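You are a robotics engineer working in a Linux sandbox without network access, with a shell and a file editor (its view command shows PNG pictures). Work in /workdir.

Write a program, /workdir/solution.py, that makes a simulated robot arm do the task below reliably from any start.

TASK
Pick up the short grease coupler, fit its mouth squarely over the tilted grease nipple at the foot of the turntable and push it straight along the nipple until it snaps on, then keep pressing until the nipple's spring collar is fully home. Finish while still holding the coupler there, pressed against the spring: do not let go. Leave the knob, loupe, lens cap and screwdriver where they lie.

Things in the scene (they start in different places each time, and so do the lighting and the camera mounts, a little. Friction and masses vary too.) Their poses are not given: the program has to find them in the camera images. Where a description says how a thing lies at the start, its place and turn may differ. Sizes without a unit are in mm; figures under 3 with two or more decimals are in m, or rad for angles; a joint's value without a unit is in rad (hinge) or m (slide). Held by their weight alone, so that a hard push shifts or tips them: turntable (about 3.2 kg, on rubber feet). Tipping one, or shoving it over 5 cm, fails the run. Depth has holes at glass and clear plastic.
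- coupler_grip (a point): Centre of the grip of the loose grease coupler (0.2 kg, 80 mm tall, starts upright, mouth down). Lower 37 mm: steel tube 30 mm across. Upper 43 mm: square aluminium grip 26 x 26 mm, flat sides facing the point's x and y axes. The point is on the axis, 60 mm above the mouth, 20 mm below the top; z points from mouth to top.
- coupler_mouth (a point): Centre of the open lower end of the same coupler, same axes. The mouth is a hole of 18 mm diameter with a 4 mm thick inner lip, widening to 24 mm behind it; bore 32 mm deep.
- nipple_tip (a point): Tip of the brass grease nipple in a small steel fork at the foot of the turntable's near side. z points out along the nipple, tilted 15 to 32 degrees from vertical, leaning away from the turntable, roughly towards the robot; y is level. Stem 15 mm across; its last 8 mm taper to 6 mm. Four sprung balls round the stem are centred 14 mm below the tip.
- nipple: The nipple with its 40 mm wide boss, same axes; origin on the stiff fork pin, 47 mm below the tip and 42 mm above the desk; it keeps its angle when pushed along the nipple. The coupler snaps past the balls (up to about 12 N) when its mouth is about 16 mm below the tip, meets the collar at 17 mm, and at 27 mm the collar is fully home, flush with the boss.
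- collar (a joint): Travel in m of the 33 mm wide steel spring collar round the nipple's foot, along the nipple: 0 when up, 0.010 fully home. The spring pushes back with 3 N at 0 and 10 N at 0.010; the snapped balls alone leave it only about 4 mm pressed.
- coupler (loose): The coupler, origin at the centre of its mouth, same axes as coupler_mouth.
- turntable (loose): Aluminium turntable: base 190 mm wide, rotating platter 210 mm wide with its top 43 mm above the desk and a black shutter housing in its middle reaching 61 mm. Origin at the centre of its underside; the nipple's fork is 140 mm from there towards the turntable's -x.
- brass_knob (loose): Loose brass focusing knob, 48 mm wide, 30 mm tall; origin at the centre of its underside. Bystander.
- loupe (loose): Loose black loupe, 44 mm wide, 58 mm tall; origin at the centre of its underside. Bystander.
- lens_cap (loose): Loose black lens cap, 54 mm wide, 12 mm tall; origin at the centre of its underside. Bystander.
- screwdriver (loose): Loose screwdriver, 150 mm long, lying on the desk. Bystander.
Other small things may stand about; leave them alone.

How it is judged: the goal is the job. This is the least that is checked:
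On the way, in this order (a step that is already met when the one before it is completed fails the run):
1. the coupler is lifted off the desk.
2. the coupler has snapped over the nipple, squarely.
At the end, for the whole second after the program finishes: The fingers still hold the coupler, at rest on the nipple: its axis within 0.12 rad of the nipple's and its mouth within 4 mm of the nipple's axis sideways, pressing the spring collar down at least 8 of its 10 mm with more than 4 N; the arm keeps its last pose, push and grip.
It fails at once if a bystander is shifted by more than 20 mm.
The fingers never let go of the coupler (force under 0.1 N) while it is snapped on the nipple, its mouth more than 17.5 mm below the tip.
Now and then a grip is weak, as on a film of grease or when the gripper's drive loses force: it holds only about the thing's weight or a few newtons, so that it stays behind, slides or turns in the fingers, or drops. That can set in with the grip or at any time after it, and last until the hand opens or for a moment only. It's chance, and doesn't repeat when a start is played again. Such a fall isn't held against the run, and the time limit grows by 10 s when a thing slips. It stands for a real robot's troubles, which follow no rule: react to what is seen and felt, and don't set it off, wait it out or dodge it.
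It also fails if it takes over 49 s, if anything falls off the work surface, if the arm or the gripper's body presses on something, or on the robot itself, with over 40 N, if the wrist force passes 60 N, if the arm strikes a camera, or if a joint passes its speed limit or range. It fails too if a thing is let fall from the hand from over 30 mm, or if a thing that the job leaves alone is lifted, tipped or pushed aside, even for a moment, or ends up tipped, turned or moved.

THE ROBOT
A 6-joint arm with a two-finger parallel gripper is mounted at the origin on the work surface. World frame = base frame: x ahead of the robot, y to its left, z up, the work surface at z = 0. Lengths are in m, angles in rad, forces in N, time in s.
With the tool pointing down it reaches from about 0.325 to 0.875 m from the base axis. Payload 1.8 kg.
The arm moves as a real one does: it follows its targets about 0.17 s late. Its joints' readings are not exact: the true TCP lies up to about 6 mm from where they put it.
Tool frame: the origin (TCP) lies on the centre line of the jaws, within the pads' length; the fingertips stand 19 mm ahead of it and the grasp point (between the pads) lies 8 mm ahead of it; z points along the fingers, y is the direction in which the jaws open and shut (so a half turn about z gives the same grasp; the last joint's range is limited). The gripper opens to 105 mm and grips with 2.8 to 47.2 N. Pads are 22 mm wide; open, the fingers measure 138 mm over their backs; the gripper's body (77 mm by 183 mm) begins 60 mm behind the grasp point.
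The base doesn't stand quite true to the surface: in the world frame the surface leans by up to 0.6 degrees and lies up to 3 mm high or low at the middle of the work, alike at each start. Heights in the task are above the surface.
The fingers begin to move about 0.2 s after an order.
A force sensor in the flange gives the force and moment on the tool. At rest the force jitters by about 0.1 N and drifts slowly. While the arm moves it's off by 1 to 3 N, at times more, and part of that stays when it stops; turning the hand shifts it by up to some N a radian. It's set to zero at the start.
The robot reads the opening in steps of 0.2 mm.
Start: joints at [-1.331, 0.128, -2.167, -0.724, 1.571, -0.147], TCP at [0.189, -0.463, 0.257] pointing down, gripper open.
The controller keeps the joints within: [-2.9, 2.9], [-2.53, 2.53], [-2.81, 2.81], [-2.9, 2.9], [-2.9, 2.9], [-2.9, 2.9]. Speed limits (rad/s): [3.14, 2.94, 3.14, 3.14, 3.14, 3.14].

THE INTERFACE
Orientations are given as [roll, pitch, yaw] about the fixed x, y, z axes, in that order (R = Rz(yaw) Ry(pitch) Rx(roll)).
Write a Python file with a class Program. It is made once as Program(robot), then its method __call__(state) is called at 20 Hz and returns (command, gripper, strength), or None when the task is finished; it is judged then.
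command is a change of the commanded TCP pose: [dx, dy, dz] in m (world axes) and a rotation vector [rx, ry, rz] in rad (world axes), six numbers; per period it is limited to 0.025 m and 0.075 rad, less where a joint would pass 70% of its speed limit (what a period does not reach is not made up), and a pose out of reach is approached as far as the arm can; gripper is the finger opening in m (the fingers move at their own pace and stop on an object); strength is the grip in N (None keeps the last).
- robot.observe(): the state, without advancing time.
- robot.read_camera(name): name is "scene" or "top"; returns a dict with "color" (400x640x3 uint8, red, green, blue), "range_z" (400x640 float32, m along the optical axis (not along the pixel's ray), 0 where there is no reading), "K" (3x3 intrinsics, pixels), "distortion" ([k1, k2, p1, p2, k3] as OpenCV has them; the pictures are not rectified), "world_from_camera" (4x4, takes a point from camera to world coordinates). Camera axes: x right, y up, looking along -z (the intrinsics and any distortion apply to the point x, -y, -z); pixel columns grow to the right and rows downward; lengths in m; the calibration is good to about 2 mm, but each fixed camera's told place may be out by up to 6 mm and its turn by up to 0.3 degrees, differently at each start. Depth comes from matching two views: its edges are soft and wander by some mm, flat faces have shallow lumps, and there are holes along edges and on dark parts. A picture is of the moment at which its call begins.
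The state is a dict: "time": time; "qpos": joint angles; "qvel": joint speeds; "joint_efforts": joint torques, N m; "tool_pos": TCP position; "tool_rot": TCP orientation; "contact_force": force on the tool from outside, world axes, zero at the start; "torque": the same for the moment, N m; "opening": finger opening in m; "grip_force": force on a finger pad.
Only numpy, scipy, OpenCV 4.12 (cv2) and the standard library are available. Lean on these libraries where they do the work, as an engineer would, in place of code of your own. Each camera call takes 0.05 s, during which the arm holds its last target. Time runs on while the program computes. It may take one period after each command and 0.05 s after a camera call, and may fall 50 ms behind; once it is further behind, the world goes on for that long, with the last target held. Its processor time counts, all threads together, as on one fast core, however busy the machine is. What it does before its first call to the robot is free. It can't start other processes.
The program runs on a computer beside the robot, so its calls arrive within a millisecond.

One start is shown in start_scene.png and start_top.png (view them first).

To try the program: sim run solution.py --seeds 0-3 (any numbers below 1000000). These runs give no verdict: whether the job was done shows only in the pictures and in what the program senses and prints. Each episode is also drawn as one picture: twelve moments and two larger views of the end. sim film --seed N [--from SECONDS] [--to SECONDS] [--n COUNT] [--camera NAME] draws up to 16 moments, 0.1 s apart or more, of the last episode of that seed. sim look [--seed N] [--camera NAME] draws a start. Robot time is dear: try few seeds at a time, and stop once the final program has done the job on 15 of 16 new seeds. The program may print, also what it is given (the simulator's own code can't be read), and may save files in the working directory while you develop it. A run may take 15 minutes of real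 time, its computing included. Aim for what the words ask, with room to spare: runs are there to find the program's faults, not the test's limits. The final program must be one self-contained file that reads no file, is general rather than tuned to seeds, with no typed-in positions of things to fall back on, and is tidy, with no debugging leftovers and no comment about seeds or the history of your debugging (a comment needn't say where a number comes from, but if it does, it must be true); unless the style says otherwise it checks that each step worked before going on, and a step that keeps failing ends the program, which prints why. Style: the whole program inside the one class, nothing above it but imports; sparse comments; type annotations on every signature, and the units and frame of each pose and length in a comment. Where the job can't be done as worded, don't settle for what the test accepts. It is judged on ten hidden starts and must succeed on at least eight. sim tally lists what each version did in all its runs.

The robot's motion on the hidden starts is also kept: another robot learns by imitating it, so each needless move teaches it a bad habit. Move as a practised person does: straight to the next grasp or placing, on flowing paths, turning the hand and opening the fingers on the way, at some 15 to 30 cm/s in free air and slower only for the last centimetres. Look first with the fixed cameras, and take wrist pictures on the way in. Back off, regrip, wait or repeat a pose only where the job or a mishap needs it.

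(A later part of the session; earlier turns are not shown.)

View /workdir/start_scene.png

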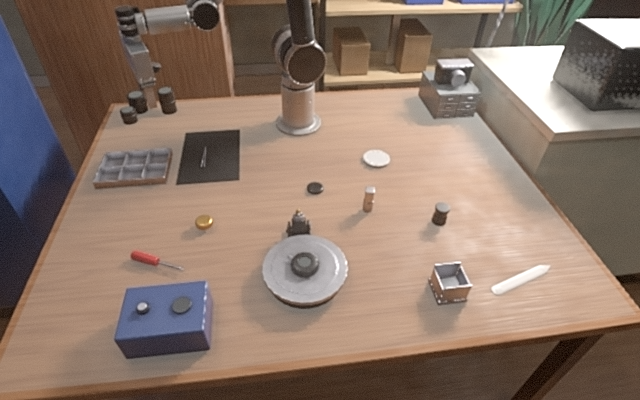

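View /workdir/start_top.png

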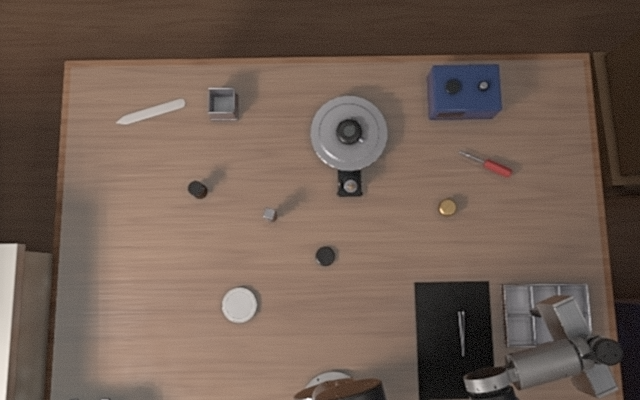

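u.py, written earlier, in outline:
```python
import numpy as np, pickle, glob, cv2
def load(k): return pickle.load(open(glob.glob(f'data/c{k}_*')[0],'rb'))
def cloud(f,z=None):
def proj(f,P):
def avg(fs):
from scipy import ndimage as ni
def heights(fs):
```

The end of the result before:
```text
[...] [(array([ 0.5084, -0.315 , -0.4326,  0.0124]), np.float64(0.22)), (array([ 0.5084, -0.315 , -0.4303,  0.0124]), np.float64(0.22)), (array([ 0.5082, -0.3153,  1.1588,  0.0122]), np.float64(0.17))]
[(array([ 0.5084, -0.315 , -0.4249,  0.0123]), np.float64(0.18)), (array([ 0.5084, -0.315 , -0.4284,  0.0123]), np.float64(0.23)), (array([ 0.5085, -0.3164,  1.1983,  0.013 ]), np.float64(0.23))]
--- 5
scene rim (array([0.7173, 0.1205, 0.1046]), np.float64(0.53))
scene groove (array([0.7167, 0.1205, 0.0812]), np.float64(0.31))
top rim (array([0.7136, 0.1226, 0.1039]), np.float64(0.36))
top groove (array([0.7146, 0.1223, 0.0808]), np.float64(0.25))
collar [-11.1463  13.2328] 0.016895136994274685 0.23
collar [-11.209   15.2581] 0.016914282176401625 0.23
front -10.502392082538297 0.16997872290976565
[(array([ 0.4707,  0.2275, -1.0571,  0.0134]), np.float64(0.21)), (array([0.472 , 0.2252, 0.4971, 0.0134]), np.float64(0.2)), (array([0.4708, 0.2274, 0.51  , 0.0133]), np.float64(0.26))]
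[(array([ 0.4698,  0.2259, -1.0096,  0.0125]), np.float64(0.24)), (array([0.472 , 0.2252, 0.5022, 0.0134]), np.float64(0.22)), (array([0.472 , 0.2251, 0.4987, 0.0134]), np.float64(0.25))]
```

```bash
cd /workdir; cat > v1.py <<'E'
import cv2, numpy as np
from scipy import ndimage
from scipy.optimize import least_squares
from scipy.spatial.transform import Rotation as Rot
class Program:
    UP=np.array([0,0,1.])
    def __init__(s,robot):
        s.robot=robot; s.rays={}; s.planes={}; s.job=s.run(); s.opening=.105; s.strength=45.
        a=np.linspace(0,2*np.pi,60,endpoint=False); s.ring=np.c_[np.cos(a),np.sin(a),0*a]
    def __call__(s,st):
        s.state=st
        return next(s.job,None)
    def look(s,name,n):
        fs=[s.robot.read_camera(name) for _ in range(n)]; v=dict(fs[0]); T=v['world_from_camera']
        v['color']=np.mean([f['color'] for f in fs],0,dtype='f4')
        z=np.stack([f['range_z'] for f in fs]); z=z.sum(0)/np.maximum((z>0).sum(0),1)
        if name not in s.rays:
            g=np.mgrid[:640,:400].T.astype('f4'); r=cv2.undistortPoints(g.reshape(-1,1,2),v['K'],v['distortion']).reshape(400,640,2)
            s.rays[name]=np.dstack([r[...,0],-r[...,1],-np.ones((400,640))])@T[:3,:3].T
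        P=s.rays[name]*z[...,None]+T[:3,3]
        ok=(z>0)&(P[...,0]>.25)&(P[...,0]<.9)&(abs(P[...,1])<.6)
        if name not in s.planes:
            Q=P[ok&(abs(P[...,2])<.025)][::11]; A=np.c_[Q[:,:2],np.ones(len(Q))]; w=np.ones(len(Q),bool)
            for t in (.008,.005,.005,.005):
                pl=np.linalg.lstsq(A[w],Q[w,2],rcond=None)[0]; w=abs(A@pl-Q[:,2])<t
            s.planes[name]=pl
        pl=s.planes[name]; v.update(P=P,pl=pl,H=cv2.GaussianBlur(np.where(ok,P[...,2]-P[...,:2]@pl[:2]-pl[2],0),(3,3),0))
        return v
    def on(s,v,xy,h): return np.array([xy[0],xy[1],v['pl']@[xy[0],xy[1],1]+h])
    def samp(s,v,img,P):
        T=v['world_from_camera']; p=(P.reshape(-1,3)-T[:3,3])@T[:3,:3]*[1,-1,-1]
        uv=cv2.projectPoints(p,np.zeros(3),np.zeros(3),v['K'],v['distortion'])[0].reshape(-1,2)
        return ndimage.map_coordinates(img,uv.T[::-1],order=3,prefilter=False).reshape(P.shape[:-1])
    def fit(s,v,img,outline,p,reach,ridge=False):
        for r in reach:
            P,N=outline(p); t=np.linspace(-r,r,33)
            g=-np.gradient(s.samp(v,img,P[:,None]+N[:,None]*t[None,:,None]),axis=1)
            if ridge: g=-np.gradient(g,axis=1)
            E=P+N*t[g.argmax(1)][:,None]; w=np.clip(g.max(1)/np.median(g.max(1)),0,1)
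            p=least_squares(lambda q:w*((outline(q)[0]-E)*N).sum(1)*1e3,p,loss='cauchy',f_scale=.5,x_scale='jac',ftol=1e-3).x
        return p,g[:,16].mean()/r
    def turntable(s,v):
        L,m=ndimage.label((v['H']>.033)&(v['H']<.053)); ce=np.median(v['P'][L==np.argmax(np.bincount(L.ravel())[1:])+1],0)
        circ=lambda p:(s.on(v,p,.043)+s.ring*p[2],s.ring)
        r,_=s.fit(v,v['color']@np.float32([-.7,0,1]),circ,[*ce[:2],.105],[.02,.005])
        return s.fit(v,v['color'][...,1],circ,[*r[:2],.0815],[.004,.003],True)[0][:2]
    def step(s,p,R):
        c=np.r_[p-s.p,(R*s.R.inv()).as_rotvec()]; s.p,s.R=p,R
        return c,s.opening,s.strength
    def hold(s,n):
        for _ in range(n): yield s.step(s.p,s.R)
    def move(s,pts,R,turn=(0,.85)):
        from scipy.interpolate import BPoly
        P=BPoly(np.array([s.p,*pts])[:,None],[0,1])(np.linspace(0,1,200)); d=np.r_[0,np.cumsum(np.linalg.norm(np.diff(P,axis=0),axis=1))]
        R0=s.R; rv=(R*R0.inv()).as_rotvec(); u=np.clip((d/d[-1]-turn[0])/(turn[1]-turn[0]),0,1); u=u*u*(3-2*u)
        v=np.minimum(.28,np.sqrt(2*np.minimum(.6*d,.3*(d[-1]-d))))
        t=np.r_[0,np.cumsum(np.maximum(2*np.diff(d)/(v[1:]+v[:-1]),np.diff(u)*np.linalg.norm(rv)/1.1))]
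        for x in np.linspace(0,t[-1],int(t[-1]/.05)+2)[1:]:
            yield s.step(np.array([np.interp(x,t,c) for c in P.T]),Rot.from_rotvec(rv*np.interp(x,t,u))*R0)
    def run(s):
        s.p=s.state['tool_pos'].copy(); s.R=Rot.from_euler('xyz',s.state['tool_rot'])
        top=s.look('top',3); sc=s.look('scene',2); ce=s.turntable(top); ce2=s.turntable(sc)
        L,n=ndimage.label(top['H']>.05); o=[]
        for i,sl in enumerate(ndimage.find_objects(L)):
            m=L[sl]==i+1
            if 30<m.sum()<250 and .068<top['H'][sl][m].max()<.1: o.append(top['P'][sl][m].mean(0)[:2])
        o.sort(key=lambda x:np.linalg.norm(x-ce))
        def nip(p):
            R=Rot.from_euler('yz',[-p[1],p[0]]); return s.on(top,ce-.14*np.array([np.cos(p[0]),np.sin(p[0])]),.042),R
        def col(p):
            c,R=nip(p); N=R.apply(s.ring); return c+R.apply([0,0,.03])+N*p[2],N
        v=ce-o[0]; q,_=s.fit(top,top['color'][...,1],col,[np.arctan2(v[1],v[0]),.41,.0165],[.006,.004,.003])
        def sq(p):
            an=p[2]+np.repeat(np.arange(4),7)*np.pi/2; N=np.c_[np.cos(an),np.sin(an),0*an]; T=np.cross([0,0,1],N)
            return s.on(top,p,.08)+N*.0126+T*np.tile(np.linspace(-.009,.009,7),4)[:,None],N
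        b=top['color']@np.float32([-.7,0,1])
        c,_=max([s.fit(top,b,sq,[*o[1],y0],[.008,.004,.003]) for y0 in (-.5,0,.5)],key=lambda x:x[1])
        sh=(s.on(sc,ce2,0)-s.on(top,ce,0))/2
        pin,Rn=nip(q); ax=Rn.apply(s.UP); tip=pin+.047*ax+sh
        yaw=q[0]+(c[2]-q[0]+np.pi/4)%(np.pi/2)-np.pi/4
        g=s.on(top,c,.068)+sh; flip=Rot.from_euler('x',np.pi)
        s.info=dict(tip=tip,Rn=Rn.as_matrix(),g=g,yaw=yaw,sh=sh)
        print(np.degrees(q[:2]),np.degrees(yaw),g,tip,sh,s.robot.observe()['time'])
        s.opening=.065
        yield from s.move([g+.13*s.UP,g+.1*s.UP,g],Rot.from_euler('z',yaw)*flip)
        yield from s.hold(6)
        s.robot.read_camera('scene');s.robot.read_camera('top')
        s.opening=0
        yield from s.hold(24)
        s.robot.read_camera('scene');s.robot.read_camera('top')
        h=tip+ax*(.068+.012)
        yield from s.move([g+.14*s.UP,h+ax*.07,h],Rn*flip,(.1,.9))
        yield from s.hold(10)
        s.robot.read_camera('scene');s.robot.read_camera('top')
        F=[]
        for _ in range(6):
            yield from s.hold(1); F.append(s.state['contact_force'])
        f0=np.mean(F,0)
        for i in range(150):
            f=Rn.inv().apply(s.state['contact_force']-f0); l=np.linalg.norm(f[:2])
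            d=np.r_[np.clip(f[:2]*max(0,1-.7/l)*.00003,-.0003,.0003),-np.clip((20-f[2]-l)*.00004,-.0005,.0005)]
            yield s.step(s.p+Rn.apply(d),s.R)
        s.robot.read_camera('scene');s.robot.read_camera('top')
E
cat > logger.txt <<'E'

import pickle as _pk
_Base=Program
class _R:
    def __init__(s,r): s.r=r; s.pics=[]
    def observe(s): return s.r.observe()
    def read_camera(s,n):
        st=s.r.observe(); f=s.r.read_camera(n); s.pics.append((n,st,dict(f))); return f
class Program(_Base):
    def __init__(s,r):
        s._r=_R(r); s._log=[]; super().__init__(s._r)
    def __call__(s,st):
        out=super().__call__(st); s._log.append((st,out))
        if out is None:
            _pk.dump(dict(log=s._log,pics=s._r.pics,info=getattr(s,'info',None)),open('logs/TAG.pkl','wb'))
        return out
E
cat > go.sh <<'E'
#!/bin/bash
f=$1; shift; mkdir -p logs
for s in "$@"; do (cat $f; sed "s/TAG/s$s/" logger.txt) > dev.py; sim run dev.py --seeds $s; done
E
chmod +x go.sh; ./go.sh v1.py 0 1 3
cat > show.py <<'E'
from u import *; import sys
from scipy.spatial.transform import Rotation as Rot
d=pickle.load(open(f'logs/s{sys.argv[1]}.pkl','rb')); I=d['info']; R=I['Rn']; p=d['log'][0][0]['tool_pos'].copy()
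t0,t1,k=map(float,sys.argv[2:5])
np.set_printoptions(formatter={'float':lambda x:f'{x:7.2f}'})
for i,(st,o) in enumerate(d['log']):
    if t0<=st['time']<=t1 and i%k==0: print(f"{st['time']:5.2f}",(p-I['tip'])@R*1e3-[0,0,68],(st['tool_pos']-I['tip'])@R*1e3-[0,0,68],st['contact_force']@R,st['torque']@R*100,f"{st['opening']*1e3:.1f} {st['grip_force']:.1f}")
    if o: p+=o[0][:3]
E
python3 show.py 0 2.5 30 3
```

```text
seed 0: ran (16.71 s, 0.06 s of it while the program computed)
  peaks (forces smoothed over 0.04 s; joint_speed as a share of its limit): {'wrist_N': 27.07, 'joint_speed': 0.3}
  printed:
    [-25.22827934  27.37328052] -28.76332589228024 [ 0.54134832 -0.27212998  0.07206012] [0.59728817 0.12724423 0.08608132] [-0.00683051  0.00044909  0.00121012] 0.3083
seed 0 drawn, picture: /workdir/pics/film_7_0.png
1 run
seed 1: ran (17.9 s, 0.05 s of it while the program computed)
  peaks (forces smoothed over 0.04 s; joint_speed as a share of its limit): {'wrist_N': 18.53, 'joint_speed': 0.31}
  printed:
    [23.20988781 21.43639156] 3.922156291810128 [0.56603223 0.27554314 0.06257334] [ 0.58682136 -0.03770949  0.08004443] [-0.00070013 -0.00434921 -0.00011019] 0.3
seed 1 drawn, picture: /workdir/pics/film_8_1.png
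1 run
seed 3: ran (18.75 s, 0.05 s of it while the program computed)
  peaks (forces smoothed over 0.04 s; joint_speed as a share of its limit): {'wrist_N': 26.16, 'joint_speed': 0.37}
  printed:
    [ 4.11573892 15.97622726] -35.95853240021188 [0.54324317 0.44509712 0.06831379] [0.49500984 0.02494641 0.09109536] [-0.00047198  0.00250626 -0.00375127] 0.3
seed 3 drawn, picture: /workdir/pics/film_9_3.png
1 run
 2.56 [ 102.53 -385.13 -130.13] [ 105.67 -384.80 -115.96] [  -3.70   -2.75    2.32] [  -5.87   14.50    9.05] 64.9 0.0
 2.71 [ 100.12 -385.12 -134.78] [ 101.89 -385.01 -127.62] [  -4.28   -2.78    1.72] [  -7.76   14.80    7.69] 64.9 0.0
 2.86 [  99.78 -385.12 -135.45] [ 100.15 -385.16 -133.29] [  -4.03   -2.97    2.15] [  -6.31   15.27    6.79] 64.9 0.0
 3.01 [  99.78 -385.12 -135.45] [ 100.65 -385.29 -134.14] [  -3.77   -2.91    2.26] [  -7.64   14.78    7.59] 64.9 0.0
 3.26 [  99.78 -385.12 -135.45] [ 100.84 -385.33 -134.40] [  -3.79   -2.49    1.97] [  -7.02   14.25    6.17] 64.9 0.0
 3.41 [  99.78 -385.12 -135.45] [ 100.60 -385.30 -134.67] [  -4.05   -3.10    1.97] [  -8.65   15.45    7.40] 60.9 0.0
 3.56 [  99.78 -385.12 -135.45] [ 100.52 -385.31 -134.77] [  -3.95   -2.83    2.25] [  -5.48   15.49    7.12] 35.0 0.0
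 3.71 [  99.78 -385.12 -135.45] [ 100.64 -385.35 -134.75] [  -4.07   -3.15    1.42] [ -11.25   12.00    8.68] 25.7 44.8
 3.86 [  99.78 -385.12 -135.45] [ 100.66 -385.34 -134.74] [  -3.91   -3.13    1.80] [ -11.85   12.98   10.03] 25.7 44.8
 4.01 [  99.78 -385.12 -135.45] [ 100.65 -385.36 -134.74] [  -3.92   -2.74    1.54] [ -11.98   13.68    9.99] 25.7 44.8
 4.16 [  99.78 -385.12 -135.45] [ 100.65 -385.36 -134.75] [  -3.79   -3.47    1.67] [ -11.71   12.65    9.58] 25.7 44.8
 4.31 [  99.78 -385.12 -135.45] [ 100.64 -385.34 -134.74] [  -4.02   -3.01    1.27] [ -11.80   14.66   10.77] 25.7 44.8
 4.56 [ 101.14 -385.06 -132.76] [ 100.68 -385.35 -134.73] [  -3.85   -2.71    1.56] [ -13.21   12.25    9.70] 25.7 44.8
 4.71 [ 107.10 -382.86 -118.90] [ 100.43 -385.28 -134.34] [  -4.89   -3.07   -0.65] [  -5.95   12.17    5.33] 25.7 44.8
 4.86 [ 113.52 -370.99  -93.96] [ 106.56 -384.04 -121.68] [  -5.39   -3.83   -1.79] [ -12.77   16.10    9.89] 25.7 44.8
 5.01 [ 114.02 -344.01  -64.75] [ 117.98 -372.79  -95.35] [  -3.97   -3.87   -1.21] [ -14.89   12.26   10.42] 25.7 44.8
 5.16 [ 108.56 -310.68  -40.77] [ 120.46 -347.70  -66.33] [  -5.54   -4.77   -0.86] [ -11.37   10.71    8.54] 25.7 44.8
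 5.31 [  99.82 -275.13  -21.30] [ 113.87 -314.60  -42.41] [  -4.69   -3.87   -1.88] [  -8.31   20.22    7.09] 25.7 44.8
 5.46 [  89.07 -238.48   -5.13] [ 105.92 -279.11  -22.57] [  -5.51   -3.86   -0.43] [ -10.15   28.24    6.23] 25.7 44.8
 5.61 [  76.96 -201.18    8.39] [  95.50 -242.39   -6.31] [  -5.20   -2.68   -0.95] [  -9.34   36.57    4.60] 25.7 44.8
 5.76 [  63.82 -163.44   19.51] [  86.11 -204.82   10.74] [  -4.73   -3.94   -1.56] [ -10.38   45.39    5.84] 25.7 44.8
 5.91 [  49.86 -125.36   28.22] [  73.65 -166.75   22.81] [  -4.88   -3.50   -2.25] [ -11.06   56.34    4.52] 25.7 44.8
 6.06 [  35.69  -88.24   33.98] [  58.93 -128.45   30.74] [  -5.23   -2.88   -2.89] [ -11.34   63.48    3.45] 25.7 44.8
 6.21 [  23.24  -56.65   36.03] [  41.94  -92.25   35.51] [  -5.73   -3.83   -2.38] [  -6.94   64.52    2.11] 25.7 44.8
 6.36 [  12.98  -31.27   34.47] [  26.01  -61.36   36.91] [  -5.83   -3.49   -3.12] [  -9.06   70.40    2.25] 25.7 44.8
 6.51 [   5.32  -12.68   29.22] [  17.32  -34.95   37.67] [  -6.87   -4.14   -2.85] [  -8.53   72.72    2.38] 25.7 44.8
 6.66 [   1.01   -2.38   20.64] [  10.08  -15.41   33.25] [  -5.05   -2.33   -3.18] [  -7.92   71.99    3.46] 25.7 44.8
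 6.81 [   0.03   -0.07   13.50] [   2.87   -4.71   22.25] [  -5.45   -3.38   -3.52] [  -6.42   73.96    3.48] 25.7 44.8
 6.96 [  -0.00   -0.00   12.00] [  -1.09   -1.99   12.82] [  -6.11   -3.43   -3.38] [  -9.78   73.50    1.72] 25.7 44.8
 7.11 [  -0.00   -0.00   12.00] [  -0.03   -1.04   11.94] [  -6.21   -3.14   -2.99] [ -10.56   71.10    2.97] 25.7 44.8
 7.26 [  -0.00   -0.00   12.00] [   0.75   -0.73   12.53] [  -5.96   -3.29   -3.15] [ -10.62   71.57    3.04] 25.7 44.8
 7.41 [  -0.00   -0.00   12.00] [   0.97   -0.66   12.72] [  -5.88   -3.47   -3.07] [ -12.60   71.29    3.51] 25.7 44.8
 7.66 [  -0.00   -0.00   12.00] [   1.09   -0.62   12.84] [  -5.77   -2.90   -3.39] [ -10.24   71.30    2.55] 25.7 44.8
 7.81 [  -0.00   -0.00   12.00] [   1.12   -0.60   12.87] [  -5.65   -3.24   -3.66] [ -10.40   71.90    4.20] 25.7 44.8
 7.96 [  -0.00   -0.00   10.50] [   1.01   -0.56   12.50] [  -5.77   -3.28   -3.24] [ -12.17   69.26    2.39] 25.7 44.8
 8.11 [   0.00    0.00    9.00] [   0.51   -0.36   11.02] [  -5.45   -3.05   -3.36] [ -11.03   71.84    3.06] 25.7 44.8
 8.26 [   0.00    0.00    7.50] [   0.30   -0.07    9.68] [  -5.18   -3.11   -3.14] [ -10.51   70.45    2.85] 25.7 44.8
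 8.41 [   0.00   -0.00    6.00] [   0.14    0.28    8.43] [  -5.71   -3.59   -2.80] [ -11.08   70.19    2.80] 25.7 44.8
 8.56 [   0.00   -0.00    4.50] [  -0.07    0.62    7.13] [  -5.44   -3.09   -2.89] [ -12.08   70.89    4.50] 25.7 44.8
 8.71 [   0.00   -0.00    3.00] [  -0.29    0.96    5.80] [  -5.42   -3.60   -3.00] [ -12.80   69.29    2.47] 25.7 44.8
 8.86 [   0.00   -0.00    1.50] [  -0.51    1.27    4.45] [  -5.79   -3.47   -3.37] [ -12.00   69.92    3.18] 25.7 44.8
 9.01 [   0.00   -0.00   -0.00] [  -0.73    1.59    2.99] [  -5.77   -3.31   -2.78] [ -11.36   71.31    2.30] 25.7 44.8
 9.16 [   0.00   -0.00   -1.50] [   0.09    0.45    1.04] [  -5.58   -3.07   -3.08] [ -11.14   70.26    3.07] 25.7 44.8
 9.31 [  -0.00   -0.00   -3.00] [   0.56   -0.16   -0.69] [  -5.49   -3.61   -3.03] [ -11.58   70.56    1.56] 25.7 44.8
 9.46 [  -0.00   -0.00   -4.50] [   0.71   -0.39   -2.27] [  -5.72   -3.26   -2.93] [ -13.03   73.22    3.00] 25.7 44.8
 9.61 [  -0.00   -0.00   -6.00] [   0.46   -0.34   -3.84] [  -6.59   -3.35   -1.92] [ -12.74  104.31    2.37] 25.7 44.8
 9.76 [  -0.10   -0.03   -7.50] [   0.09   -0.30   -5.41] [  -8.82   -4.13   -0.06] [ -25.13  155.32    2.76] 25.7 44.8
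 9.91 [  -0.41   -0.13   -8.84] [  -0.40   -0.38   -7.00] [ -10.84   -4.82    1.40] [ -43.55  202.14    2.44] 25.7 44.8
10.06 [  -0.75   -0.22  -10.23] [  -0.82   -0.60   -8.72] [ -10.47   -3.09   -1.98] [ -21.35  194.68    2.36] 25.7 44.8
10.21 [  -1.18   -0.25  -11.56] [  -0.77   -0.53   -9.59] [ -12.58   -5.09    4.32] [ -62.69  241.47    3.13] 25.7 44.8
10.36 [  -1.78   -0.49  -11.79] [  -0.80   -0.41  -10.08] [ -13.09   -7.05   10.54] [-100.94  269.21    4.78] 25.7 44.9
10.51 [  -2.39   -0.81  -11.46] [  -0.78   -0.37  -10.17] [ -13.72   -7.22   10.90] [-115.43  277.85    2.10] 25.7 44.9
10.66 [  -3.07   -1.17  -11.15] [  -0.71   -0.36  -10.10] [ -13.83   -7.64    8.21] [-122.32  289.28    3.27] 25.7 44.9
10.81 [  -3.77   -1.55  -11.13] [  -0.58   -0.34   -9.98] [ -14.35   -7.63    5.26] [-119.07  293.69    4.08] 25.7 44.9
10.96 [  -4.52   -1.94  -11.35] [  -0.51   -0.30   -9.92] [ -15.32   -8.22    4.98] [-136.43  311.92    2.28] 25.7 45.0
11.11 [  -5.31   -2.39  -11.39] [  -0.43   -0.24   -9.98] [ -15.59   -9.23    6.49] [-157.09  311.10    5.37] 25.7 45.0
11.26 [  -6.05   -2.83  -11.50] [  -0.72   -0.48   -9.82] [ -12.44   -6.72    2.81] [ -88.83  239.06    3.69] 25.7 45.0
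11.41 [  -6.58   -3.07  -12.36] [  -0.89   -0.61   -9.71] [ -11.16   -5.62    2.38] [ -64.17  212.69    3.10] 25.7 45.0
11.56 [  -7.02   -3.27  -13.14] [  -0.98   -0.64   -9.89] [ -11.63   -6.59    7.41] [ -89.79  221.52    4.06] 25.7 45.0
11.71 [  -7.51   -3.57  -13.23] [  -1.11   -0.66  -10.09] [ -11.57   -6.84   10.42] [-103.16  221.11    4.46] 25.7 45.0
11.86 [  -7.96   -3.85  -13.24] [  -1.27   -0.77  -10.04] [ -10.26   -5.40    9.06] [ -74.70  189.59    3.16] 25.7 45.0
12.01 [  -8.27   -4.00  -13.69] [  -1.42   -0.88  -10.01] [  -9.28   -4.77    6.92] [ -48.03  166.44    4.12] 25.7 45.0
12.16 [  -8.53   -4.11  -14.29] [  -1.51   -0.92  -10.15] [  -9.60   -4.78    9.65] [ -61.28  168.46    4.18] 25.7 45.0
12.31 [  -8.79   -4.24  -14.73] [  -1.95   -0.99  -10.77] [  -8.04   -4.22    6.71] [ -38.36  126.99    4.69] 25.7 45.0
12.46 [  -8.95   -4.32  -15.61] [  -2.19   -1.05  -11.20] [  -8.50   -4.74    7.81] [ -52.75  132.28    2.48] 25.7 45.0
12.61 [  -9.09   -4.40  -16.46] [  -2.72   -1.16  -12.00] [  -6.76   -4.17    5.36] [ -40.16   98.35    3.60] 25.7 45.0
12.76 [  -9.11   -4.40  -17.80] [  -3.37   -1.91  -13.64] [  -4.30    0.16    2.05] [  70.77   42.21    4.00] 25.7 45.0
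12.91 [  -8.86   -4.01  -18.93] [  -4.13   -2.41  -14.88] [   0.32    3.55    1.32] [ 157.34  -71.99    4.34] 25.7 45.0
13.06 [  -8.23   -3.38  -19.52] [  -4.57   -2.65  -15.78] [   2.94    5.20    2.32] [ 191.17 -137.25    5.84] 25.7 45.1
13.21 [  -7.41   -2.64  -19.83] [  -4.87   -2.76  -16.23] [   4.82    5.68    0.25] [ 200.24 -180.64    6.85] 25.7 45.1
13.36 [  -6.51   -1.88  -20.13] [  -4.70   -2.61  -16.31] [   1.74    3.36   -0.47] [ 142.07 -112.69    3.28] 25.7 45.0
13.51 [  -5.99   -1.44  -21.19] [  -4.45   -2.31  -16.77] [  -0.16    1.15   -0.14] [  88.13  -71.87    1.57] 25.7 45.0
13.66 [  -5.56   -1.16  -22.54] [  -4.62   -2.22  -18.32] [  -1.16    0.05   -3.01] [  67.84  -32.82    5.09] 25.7 45.0
13.81 [  -5.26   -0.90  -24.02] [  -4.48   -2.16  -20.36] [  -3.76   -2.16    3.81] [  17.38    8.25    3.10] 25.7 45.0
13.96 [  -5.15   -0.89  -25.24] [  -4.27   -1.94  -22.42] [  -4.30   -4.31    5.86] [ -32.03   16.93    0.57] 25.7 45.0
14.11 [  -5.06   -0.93  -26.31] [  -4.24   -1.90  -23.89] [  -3.79   -3.52    6.37] [ -25.30    9.39    1.47] 25.7 45.0
14.26 [  -4.93   -0.95  -27.25] [  -4.20   -1.90  -25.10] [  -3.67   -3.45    6.85] [ -15.56    3.88    1.60] 25.7 45.0
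14.41 [  -4.88   -1.01  -27.60] [  -4.12   -1.76  -25.68] [  -8.05   -6.43   24.65] [ -94.57   87.49   -1.36] 25.7 45.0
14.56 [  -5.08   -1.28  -26.11] [  -4.09   -1.74  -25.69] [  -8.17   -7.18   26.04] [-105.22   99.13   -1.91] 25.7 45.0
14.71 [  -5.29   -1.59  -24.61] [  -4.10   -1.75  -25.69] [  -8.24   -6.91   25.78] [-105.28   97.51   -5.53] 25.7 45.0
14.86 [  -5.48   -1.87  -23.11] [  -4.08   -1.74  -25.69] [  -8.46   -7.08   25.89] [-107.62   97.42   -3.71] 25.7 45.0
15.01 [  -5.67   -2.13  -22.00] [  -3.87   -1.70  -25.39] [  -7.22   -4.94    8.11] [ -49.41   85.11   -0.01] 25.7 45.0
15.16 [  -5.71   -2.15  -22.96] [  -3.92   -1.81  -24.95] [  -5.65   -1.99    6.31] [  19.67   51.99    4.42] 25.7 45.0
15.31 [  -5.71   -2.12  -24.07] [  -3.91   -1.82  -24.96] [  -5.58   -1.99    6.40] [  20.05   49.65    3.97] 25.7 45.0
```

View /workdir/pics/film_7_0.png

```bash
cd /workdir; python3 show.py 1 8 30 4; echo; python3 show.py 3 9 30 4
cat > b.py <<'E'
from u import *
rows=[]
for k in (0,1,3):
    d=pickle.load(open(f'logs/s{k}.pkl','rb')); I=d['info']; sc=[f for n,s,f in d['pics'] if n=='scene'][2:]; r=[]
    for f,p in zip(sc,(I['g'],I['g'],I['tip']+I['Rn'][:,2]*.05,I['tip']+I['Rn'][:,2]*.03)):
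        u,v=proj(f,p)[0].round().astype(int)
        r.append(cv2.resize(f['color'][v-40:v+40,u-32:u+32,::-1],None,fx=6,fy=6,interpolation=cv2.INTER_CUBIC))
        if len(r)==3:
            z=f['range_z'][v-40:v+40,u-32:u+32]; r.append(cv2.resize(cv2.applyColorMap(np.clip((z-z[40,32]+.05)/.2*255,0,255).astype('u1'),cv2.COLORMAP_TURBO),None,fx=6,fy=6,interpolation=0))
    rows.append(np.hstack(r))
cv2.imwrite('o.png',np.vstack(rows))
E
python3 b.py
```

View /workdir/o.png

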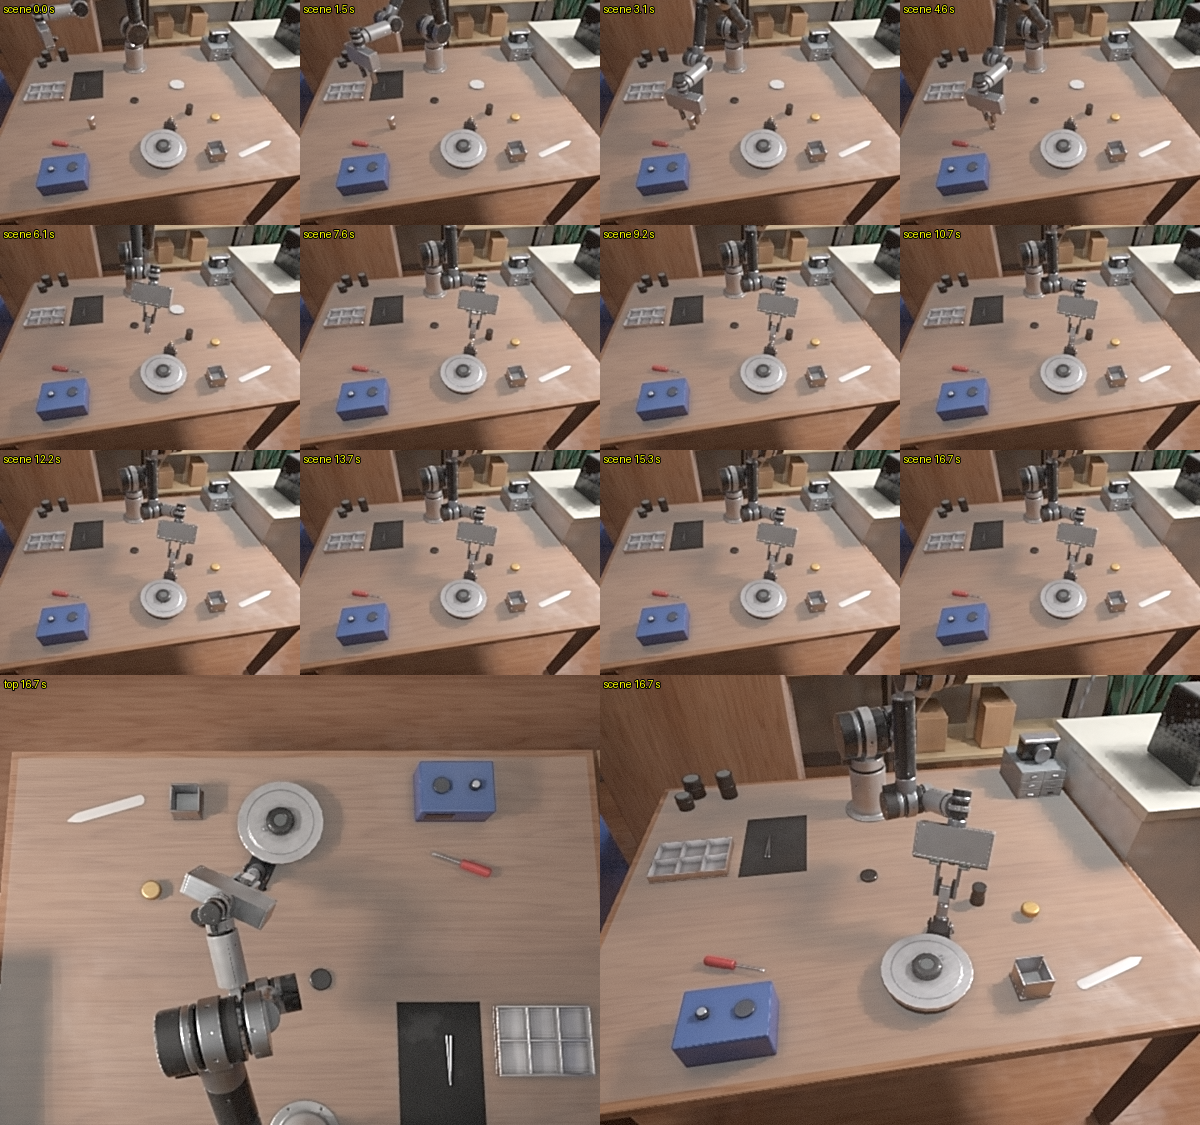

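```text
 8.10 [   0.00   -0.00   12.00] [   0.04    1.98   16.06] [   1.65    6.47   -0.74] [   1.37   35.86   11.18] 25.7 44.9
 8.30 [   0.00   -0.00   12.00] [   0.00    0.21   12.69] [   1.82    6.69   -0.60] [   3.70   35.40   10.63] 25.7 44.9
 8.50 [   0.00   -0.00   12.00] [   0.46   -0.36   13.18] [   2.22    6.48   -0.91] [   4.86   34.97   11.34] 25.7 44.9
 8.80 [   0.00   -0.00   12.00] [   0.48   -0.57   13.27] [   1.43    6.77   -1.05] [   3.10   34.86   10.30] 25.7 44.9
 9.00 [   0.00   -0.00   12.00] [   0.48   -0.59   13.28] [   1.88    6.49   -0.58] [   4.28   35.37   11.24] 25.7 44.9
 9.20 [  -0.00    0.00   10.00] [   0.19   -0.66   12.28] [   1.98    6.63   -0.74] [   4.92   35.04   11.74] 25.7 44.9
 9.40 [  -0.00    0.00    8.00] [  -0.13   -1.02   10.33] [   1.73    6.66   -1.09] [   4.07   34.73   10.84] 25.7 44.9
 9.60 [  -0.00    0.00    6.00] [  -0.26   -1.48    8.56] [   2.20    6.66   -0.67] [   4.92   35.00    9.90] 25.7 44.9
 9.80 [  -0.00    0.00    4.00] [  -0.42   -1.92    6.72] [   1.68    6.52   -0.17] [   4.22   33.58   11.00] 25.7 44.9
10.00 [  -0.00    0.00    2.00] [  -0.64   -2.37    4.82] [   1.78    6.57   -1.06] [   2.77   35.14    9.95] 25.7 44.9
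10.20 [  -0.00    0.00    0.00] [  -0.24   -1.61    2.70] [   2.32    6.13   -0.56] [   4.24   34.08   10.71] 25.7 44.9
10.40 [   0.00   -0.00   -2.00] [   0.19   -0.67    0.48] [   2.13    6.55   -0.96] [   5.10   34.50   10.89] 25.7 44.9
10.60 [   0.00   -0.00   -4.00] [   0.45   -0.61   -1.41] [   2.63    5.80   -0.57] [  -4.92   25.41   10.74] 25.7 44.9
10.80 [   0.06   -0.06   -6.00] [   0.78   -0.93   -3.09] [   3.01    5.13    0.81] [ -32.91    2.76   10.90] 25.7 44.9
11.00 [   0.23   -0.25   -8.00] [   1.08   -1.39   -4.79] [   3.92    2.94    2.42] [ -74.28  -19.22   10.67] 25.7 44.9
11.20 [   0.56   -0.72  -10.00] [   1.22   -1.75   -6.92] [   5.64    1.49    0.28] [-112.84  -51.98    9.77] 25.7 45.0
11.40 [   0.79   -1.10  -11.65] [   1.72   -2.09   -8.43] [   3.16    4.16    8.43] [ -56.11    3.15    9.86] 25.7 44.9
11.60 [   0.89   -1.35  -12.85] [   1.91   -2.43   -9.88] [   2.98    3.91    8.35] [ -66.32    5.91   10.89] 25.7 44.9
11.80 [   1.04   -1.68  -14.16] [   2.03   -2.78  -11.25] [   3.91    2.23    4.87] [ -94.70  -21.59    9.93] 25.7 44.9
12.00 [   1.33   -2.20  -15.65] [   1.92   -2.91  -13.08] [   5.48    0.71    2.65] [-115.76  -54.09    9.13] 25.7 45.0
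12.20 [   1.72   -2.72  -17.29] [   1.91   -2.94  -15.00] [   5.60    2.78    1.26] [ -85.66  -47.86    9.21] 25.7 44.9
12.40 [   2.12   -3.11  -19.29] [   1.61   -2.80  -17.46] [   4.82    3.53    1.10] [ -51.34  -26.69   11.82] 25.7 44.9
12.60 [   2.25   -3.23  -21.29] [   1.77   -2.97  -19.24] [   1.13    7.15    6.30] [  19.53   62.90   10.83] 25.7 44.9
12.80 [   2.22   -3.20  -23.12] [   2.32   -3.50  -20.86] [   1.21    7.52    7.13] [  27.86   62.84    8.99] 25.7 44.9
13.00 [   2.19   -3.15  -24.80] [   2.45   -3.64  -22.52] [   0.82    7.05    8.23] [  29.53   69.74    9.44] 25.7 44.9
13.20 [   2.12   -3.11  -26.26] [   2.72   -3.80  -23.76] [  -0.26    7.70   13.74] [  40.38   93.69   11.21] 25.7 44.9
13.40 [   1.95   -2.96  -26.30] [   3.47   -4.29  -23.83] [  -0.61    8.50   19.41] [  58.74  114.44    9.07] 25.7 44.9
13.60 [   1.72   -2.80  -25.85] [   3.51   -4.32  -23.83] [  -0.47    8.59   18.72] [  57.89  112.62    9.01] 25.7 44.9
13.80 [   1.49   -2.62  -25.46] [   3.50   -4.33  -23.82] [  -0.58    8.74   18.43] [  59.18  115.27   10.71] 25.7 44.9
14.00 [   1.44   -2.57  -26.86] [   3.32   -4.17  -24.07] [   1.67    7.26   -0.17] [  21.11   40.46    9.80] 25.9 22.1
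14.20 [   1.48   -2.59  -28.86] [   1.93   -3.85  -26.19] [   3.43    5.00    2.94] [ -24.05   14.03   10.86] 25.9 22.1
14.40 [   1.58   -2.77  -30.86] [   0.75   -2.57  -28.98] [   2.76    4.29    3.50] [ -44.24   16.16   11.20] 25.9 22.3
14.60 [   1.60   -2.86  -32.85] [   1.13   -2.80  -30.67] [   1.30    6.43    5.73] [   0.59   47.53   11.71] 25.9 22.4
14.80 [   1.59   -2.86  -34.80] [   1.60   -3.06  -32.49] [   0.87    7.33    6.93] [  18.76   50.05   10.76] 25.9 22.2
15.00 [   1.54   -2.82  -36.46] [   1.82   -3.11  -34.22] [   0.87    7.12    8.28] [  23.32   53.84   10.57] 25.9 22.2
15.20 [   1.46   -2.77  -37.78] [   2.37   -3.29  -35.24] [   0.49    8.03   13.53] [  47.75   53.47   10.63] 25.9 22.8
15.40 [   1.33   -2.59  -37.93] [   3.11   -3.59  -35.38] [   0.61    9.00   18.11] [  65.50   58.93   11.16] 25.9 22.4
15.60 [   1.21   -2.41  -37.71] [   3.21   -3.56  -35.37] [   0.36    8.51   17.42] [  59.49   54.35   10.56] 25.9 22.0
15.80 [   1.08   -2.25  -37.67] [   3.22   -3.55  -35.35] [   0.59    8.42   16.32] [  55.62   55.35   11.07] 25.9 22.0
16.00 [   0.98   -2.11  -37.82] [   3.28   -3.54  -35.32] [   0.31    8.06   15.40] [  49.59   54.96   10.45] 25.9 22.0
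16.20 [   0.89   -2.02  -38.20] [   3.36   -3.51  -35.28] [   0.16    7.86   14.07] [  39.88   54.18   10.30] 25.9 21.9
16.40 [   0.77   -1.91  -38.41] [   3.48   -3.51  -35.38] [   0.46    8.13   18.76] [  55.62   54.74    9.12] 25.9 22.5

 9.10 [  -0.00    0.00   12.00] [   0.82    0.77   13.28] [  -2.26    0.44   -2.50] [   0.94   34.65   -1.14] 25.7 45.0
 9.30 [  -0.00    0.00   12.00] [   0.90   -0.23   13.44] [  -2.68    0.46   -1.68] [   1.04   33.48    0.11] 25.7 45.0
 9.60 [  -0.00    0.00   12.00] [   0.72   -0.56   13.50] [  -2.90    0.16   -1.73] [   1.52   32.54   -0.88] 25.7 45.0
 9.80 [  -0.00    0.00   12.00] [   0.27   -0.53   12.74] [  -2.57    0.14   -2.07] [   2.21   32.73   -1.12] 25.7 45.0
10.00 [  -0.00    0.00   10.50] [   0.28   -0.55   12.64] [  -2.89    0.24   -2.23] [   1.07   33.60    0.67] 25.7 45.0
10.20 [  -0.00    0.00    8.50] [  -0.22   -0.56   10.68] [  -2.67   -0.01   -1.80] [   1.45   31.61    0.18] 25.7 45.0
10.40 [  -0.00    0.00    6.50] [  -0.78   -0.58    8.50] [  -2.75    0.21   -2.34] [   0.76   32.33    0.56] 25.7 45.0
10.60 [  -0.00    0.00    4.50] [  -1.31   -0.59    6.45] [  -2.56    0.42   -2.03] [   2.30   33.88   -1.99] 25.7 45.0
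10.80 [  -0.00    0.00    2.50] [  -1.90   -0.58    4.31] [  -2.56    0.37   -1.95] [   1.29   33.98   -0.32] 25.7 45.0
11.00 [  -0.00    0.00    0.50] [  -0.43   -0.96    2.73] [  -2.15    0.20   -2.20] [   0.35   31.77   -2.79] 25.7 45.0
11.20 [  -0.00    0.00   -1.50] [   0.07   -1.17    0.87] [  -2.45    0.53   -1.94] [   2.14   32.55   -0.49] 25.7 45.0
11.40 [  -0.00    0.00   -3.50] [   0.24   -1.33   -1.10] [  -2.52    0.37   -2.34] [   1.15   33.29    0.61] 25.7 45.0
11.60 [  -0.00    0.00   -5.50] [   0.36   -1.39   -3.01] [  -2.91    1.54   -0.97] [  43.25   35.08    0.11] 25.7 45.0
11.80 [  -0.02    0.31   -7.43] [   0.67   -1.23   -4.68] [  -2.98    6.38    2.66] [ 152.52   34.33   -0.82] 25.7 45.0
12.00 [  -0.01    0.98   -8.86] [   0.84   -0.33   -6.37] [  -1.89    6.40    2.80] [ 154.16   26.59   -1.67] 25.7 45.0
12.20 [   0.09    1.59  -10.72] [   0.54    0.41   -8.34] [  -2.14    4.99   -1.28] [ 121.45   13.68   -1.86] 25.7 45.0
12.40 [   0.10    1.96  -12.59] [   1.14    0.83   -9.61] [  -3.11    3.15    7.15] [  87.43   51.67   -0.20] 25.7 45.0
12.60 [   0.05    2.21  -13.81] [   1.41    1.26  -11.06] [  -3.22    3.26    8.06] [  78.11   53.67   -0.77] 25.7 45.0
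12.80 [   0.00    2.50  -15.16] [   1.04    1.72  -12.66] [  -2.17    4.03    3.76] [  98.36   24.23   -2.35] 25.7 45.0
13.00 [   0.13    2.88  -17.01] [   0.82    2.05  -14.50] [  -0.50    4.00    1.29] [  92.57  -15.89   -0.83] 25.7 45.0
13.20 [   0.34    3.21  -18.98] [   0.67    2.20  -16.57] [  -0.31    2.60    0.55] [  55.09  -26.52   -1.01] 25.7 45.0
13.40 [   0.56    3.35  -20.98] [   0.51    2.31  -18.78] [  -1.28    1.05    0.18] [  20.07    0.61   -1.17] 25.7 45.0
13.60 [   0.58    3.37  -22.98] [   0.68    2.37  -20.44] [  -3.70    0.14    3.73] [  -3.99   53.24   -1.20] 25.7 45.0
13.80 [   0.55    3.36  -24.92] [   0.95    2.46  -22.35] [  -4.12   -0.23    5.90] [  -7.81   54.29   -1.24] 25.7 45.0
14.00 [   0.47    3.33  -26.58] [   0.99    2.48  -24.18] [  -4.24    0.01    7.26] [ -11.38   57.87   -1.14] 25.7 45.0
14.20 [   0.33    3.33  -27.82] [   1.34    2.46  -25.28] [  -5.30    0.85   12.63] [   4.17   80.73    0.01] 25.7 45.0
14.40 [   0.05    3.36  -27.69] [   1.92    2.43  -25.36] [  -6.30    0.38   18.20] [   5.15  103.34   -2.15] 25.7 45.0
14.60 [  -0.30    3.39  -27.12] [   1.94    2.44  -25.35] [  -6.54    0.65   17.80] [   4.54  102.13   -0.82] 25.7 45.0
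14.80 [  -0.65    3.43  -26.57] [   1.95    2.42  -25.34] [  -6.09    0.63   17.89] [   4.86  103.57   -0.09] 25.7 45.0
15.00 [  -1.01    3.48  -26.01] [   1.94    2.44  -25.35] [  -6.33    0.78   17.90] [   6.58  102.63   -0.58] 25.7 45.0
15.20 [  -1.36    3.51  -25.44] [   1.94    2.44  -25.36] [  -6.10    0.41   17.68] [   6.04  102.14   -1.21] 25.7 45.0
15.40 [  -1.70    3.55  -24.90] [   1.93    2.43  -25.37] [  -6.45    0.57   17.92] [   5.94  102.84   -1.75] 25.7 45.0
15.60 [  -2.05    3.60  -24.34] [   1.94    2.44  -25.35] [  -6.22    1.15   17.65] [   5.69  102.45   -2.34] 25.7 45.0
15.80 [  -2.33    3.64  -24.43] [   2.04    2.42  -25.16] [  -4.74    0.30    7.25] [   3.74   78.00   -0.55] 25.7 45.0
16.00 [  -2.50    3.66  -25.79] [   2.03    2.43  -25.15] [  -4.56    0.29    7.16] [   3.30   77.55   -1.41] 25.7 45.0
16.20 [  -2.66    3.68  -27.23] [   2.38    2.38  -24.76] [  -5.77    0.58    6.78] [   6.36  105.13   -1.00] 25.7 45.0
16.40 [  -2.96    3.72  -28.40] [   2.42    2.35  -25.30] [  -8.18    0.84   13.70] [  21.56  146.37   -0.96] 25.7 45.0
16.60 [  -3.79    3.86  -27.15] [   2.42    2.35  -25.35] [  -9.10    1.62   17.49] [  21.67  161.82   -0.87] 25.7 45.0
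16.80 [  -4.11    3.92  -27.12] [   1.97    2.42  -25.33] [  -2.83   -0.03   10.96] [ -10.30   27.32   -1.02] 25.7 45.0
17.00 [  -4.11    3.92  -28.33] [   1.89    2.44  -25.29] [  -2.81   -0.03    7.93] [ -10.07   29.52    0.67] 25.7 45.0
17.20 [  -4.24    3.92  -29.22] [   2.09    2.40  -25.42] [  -8.53    1.54   21.29] [  18.57  160.67   -1.33] 25.7 45.0
```

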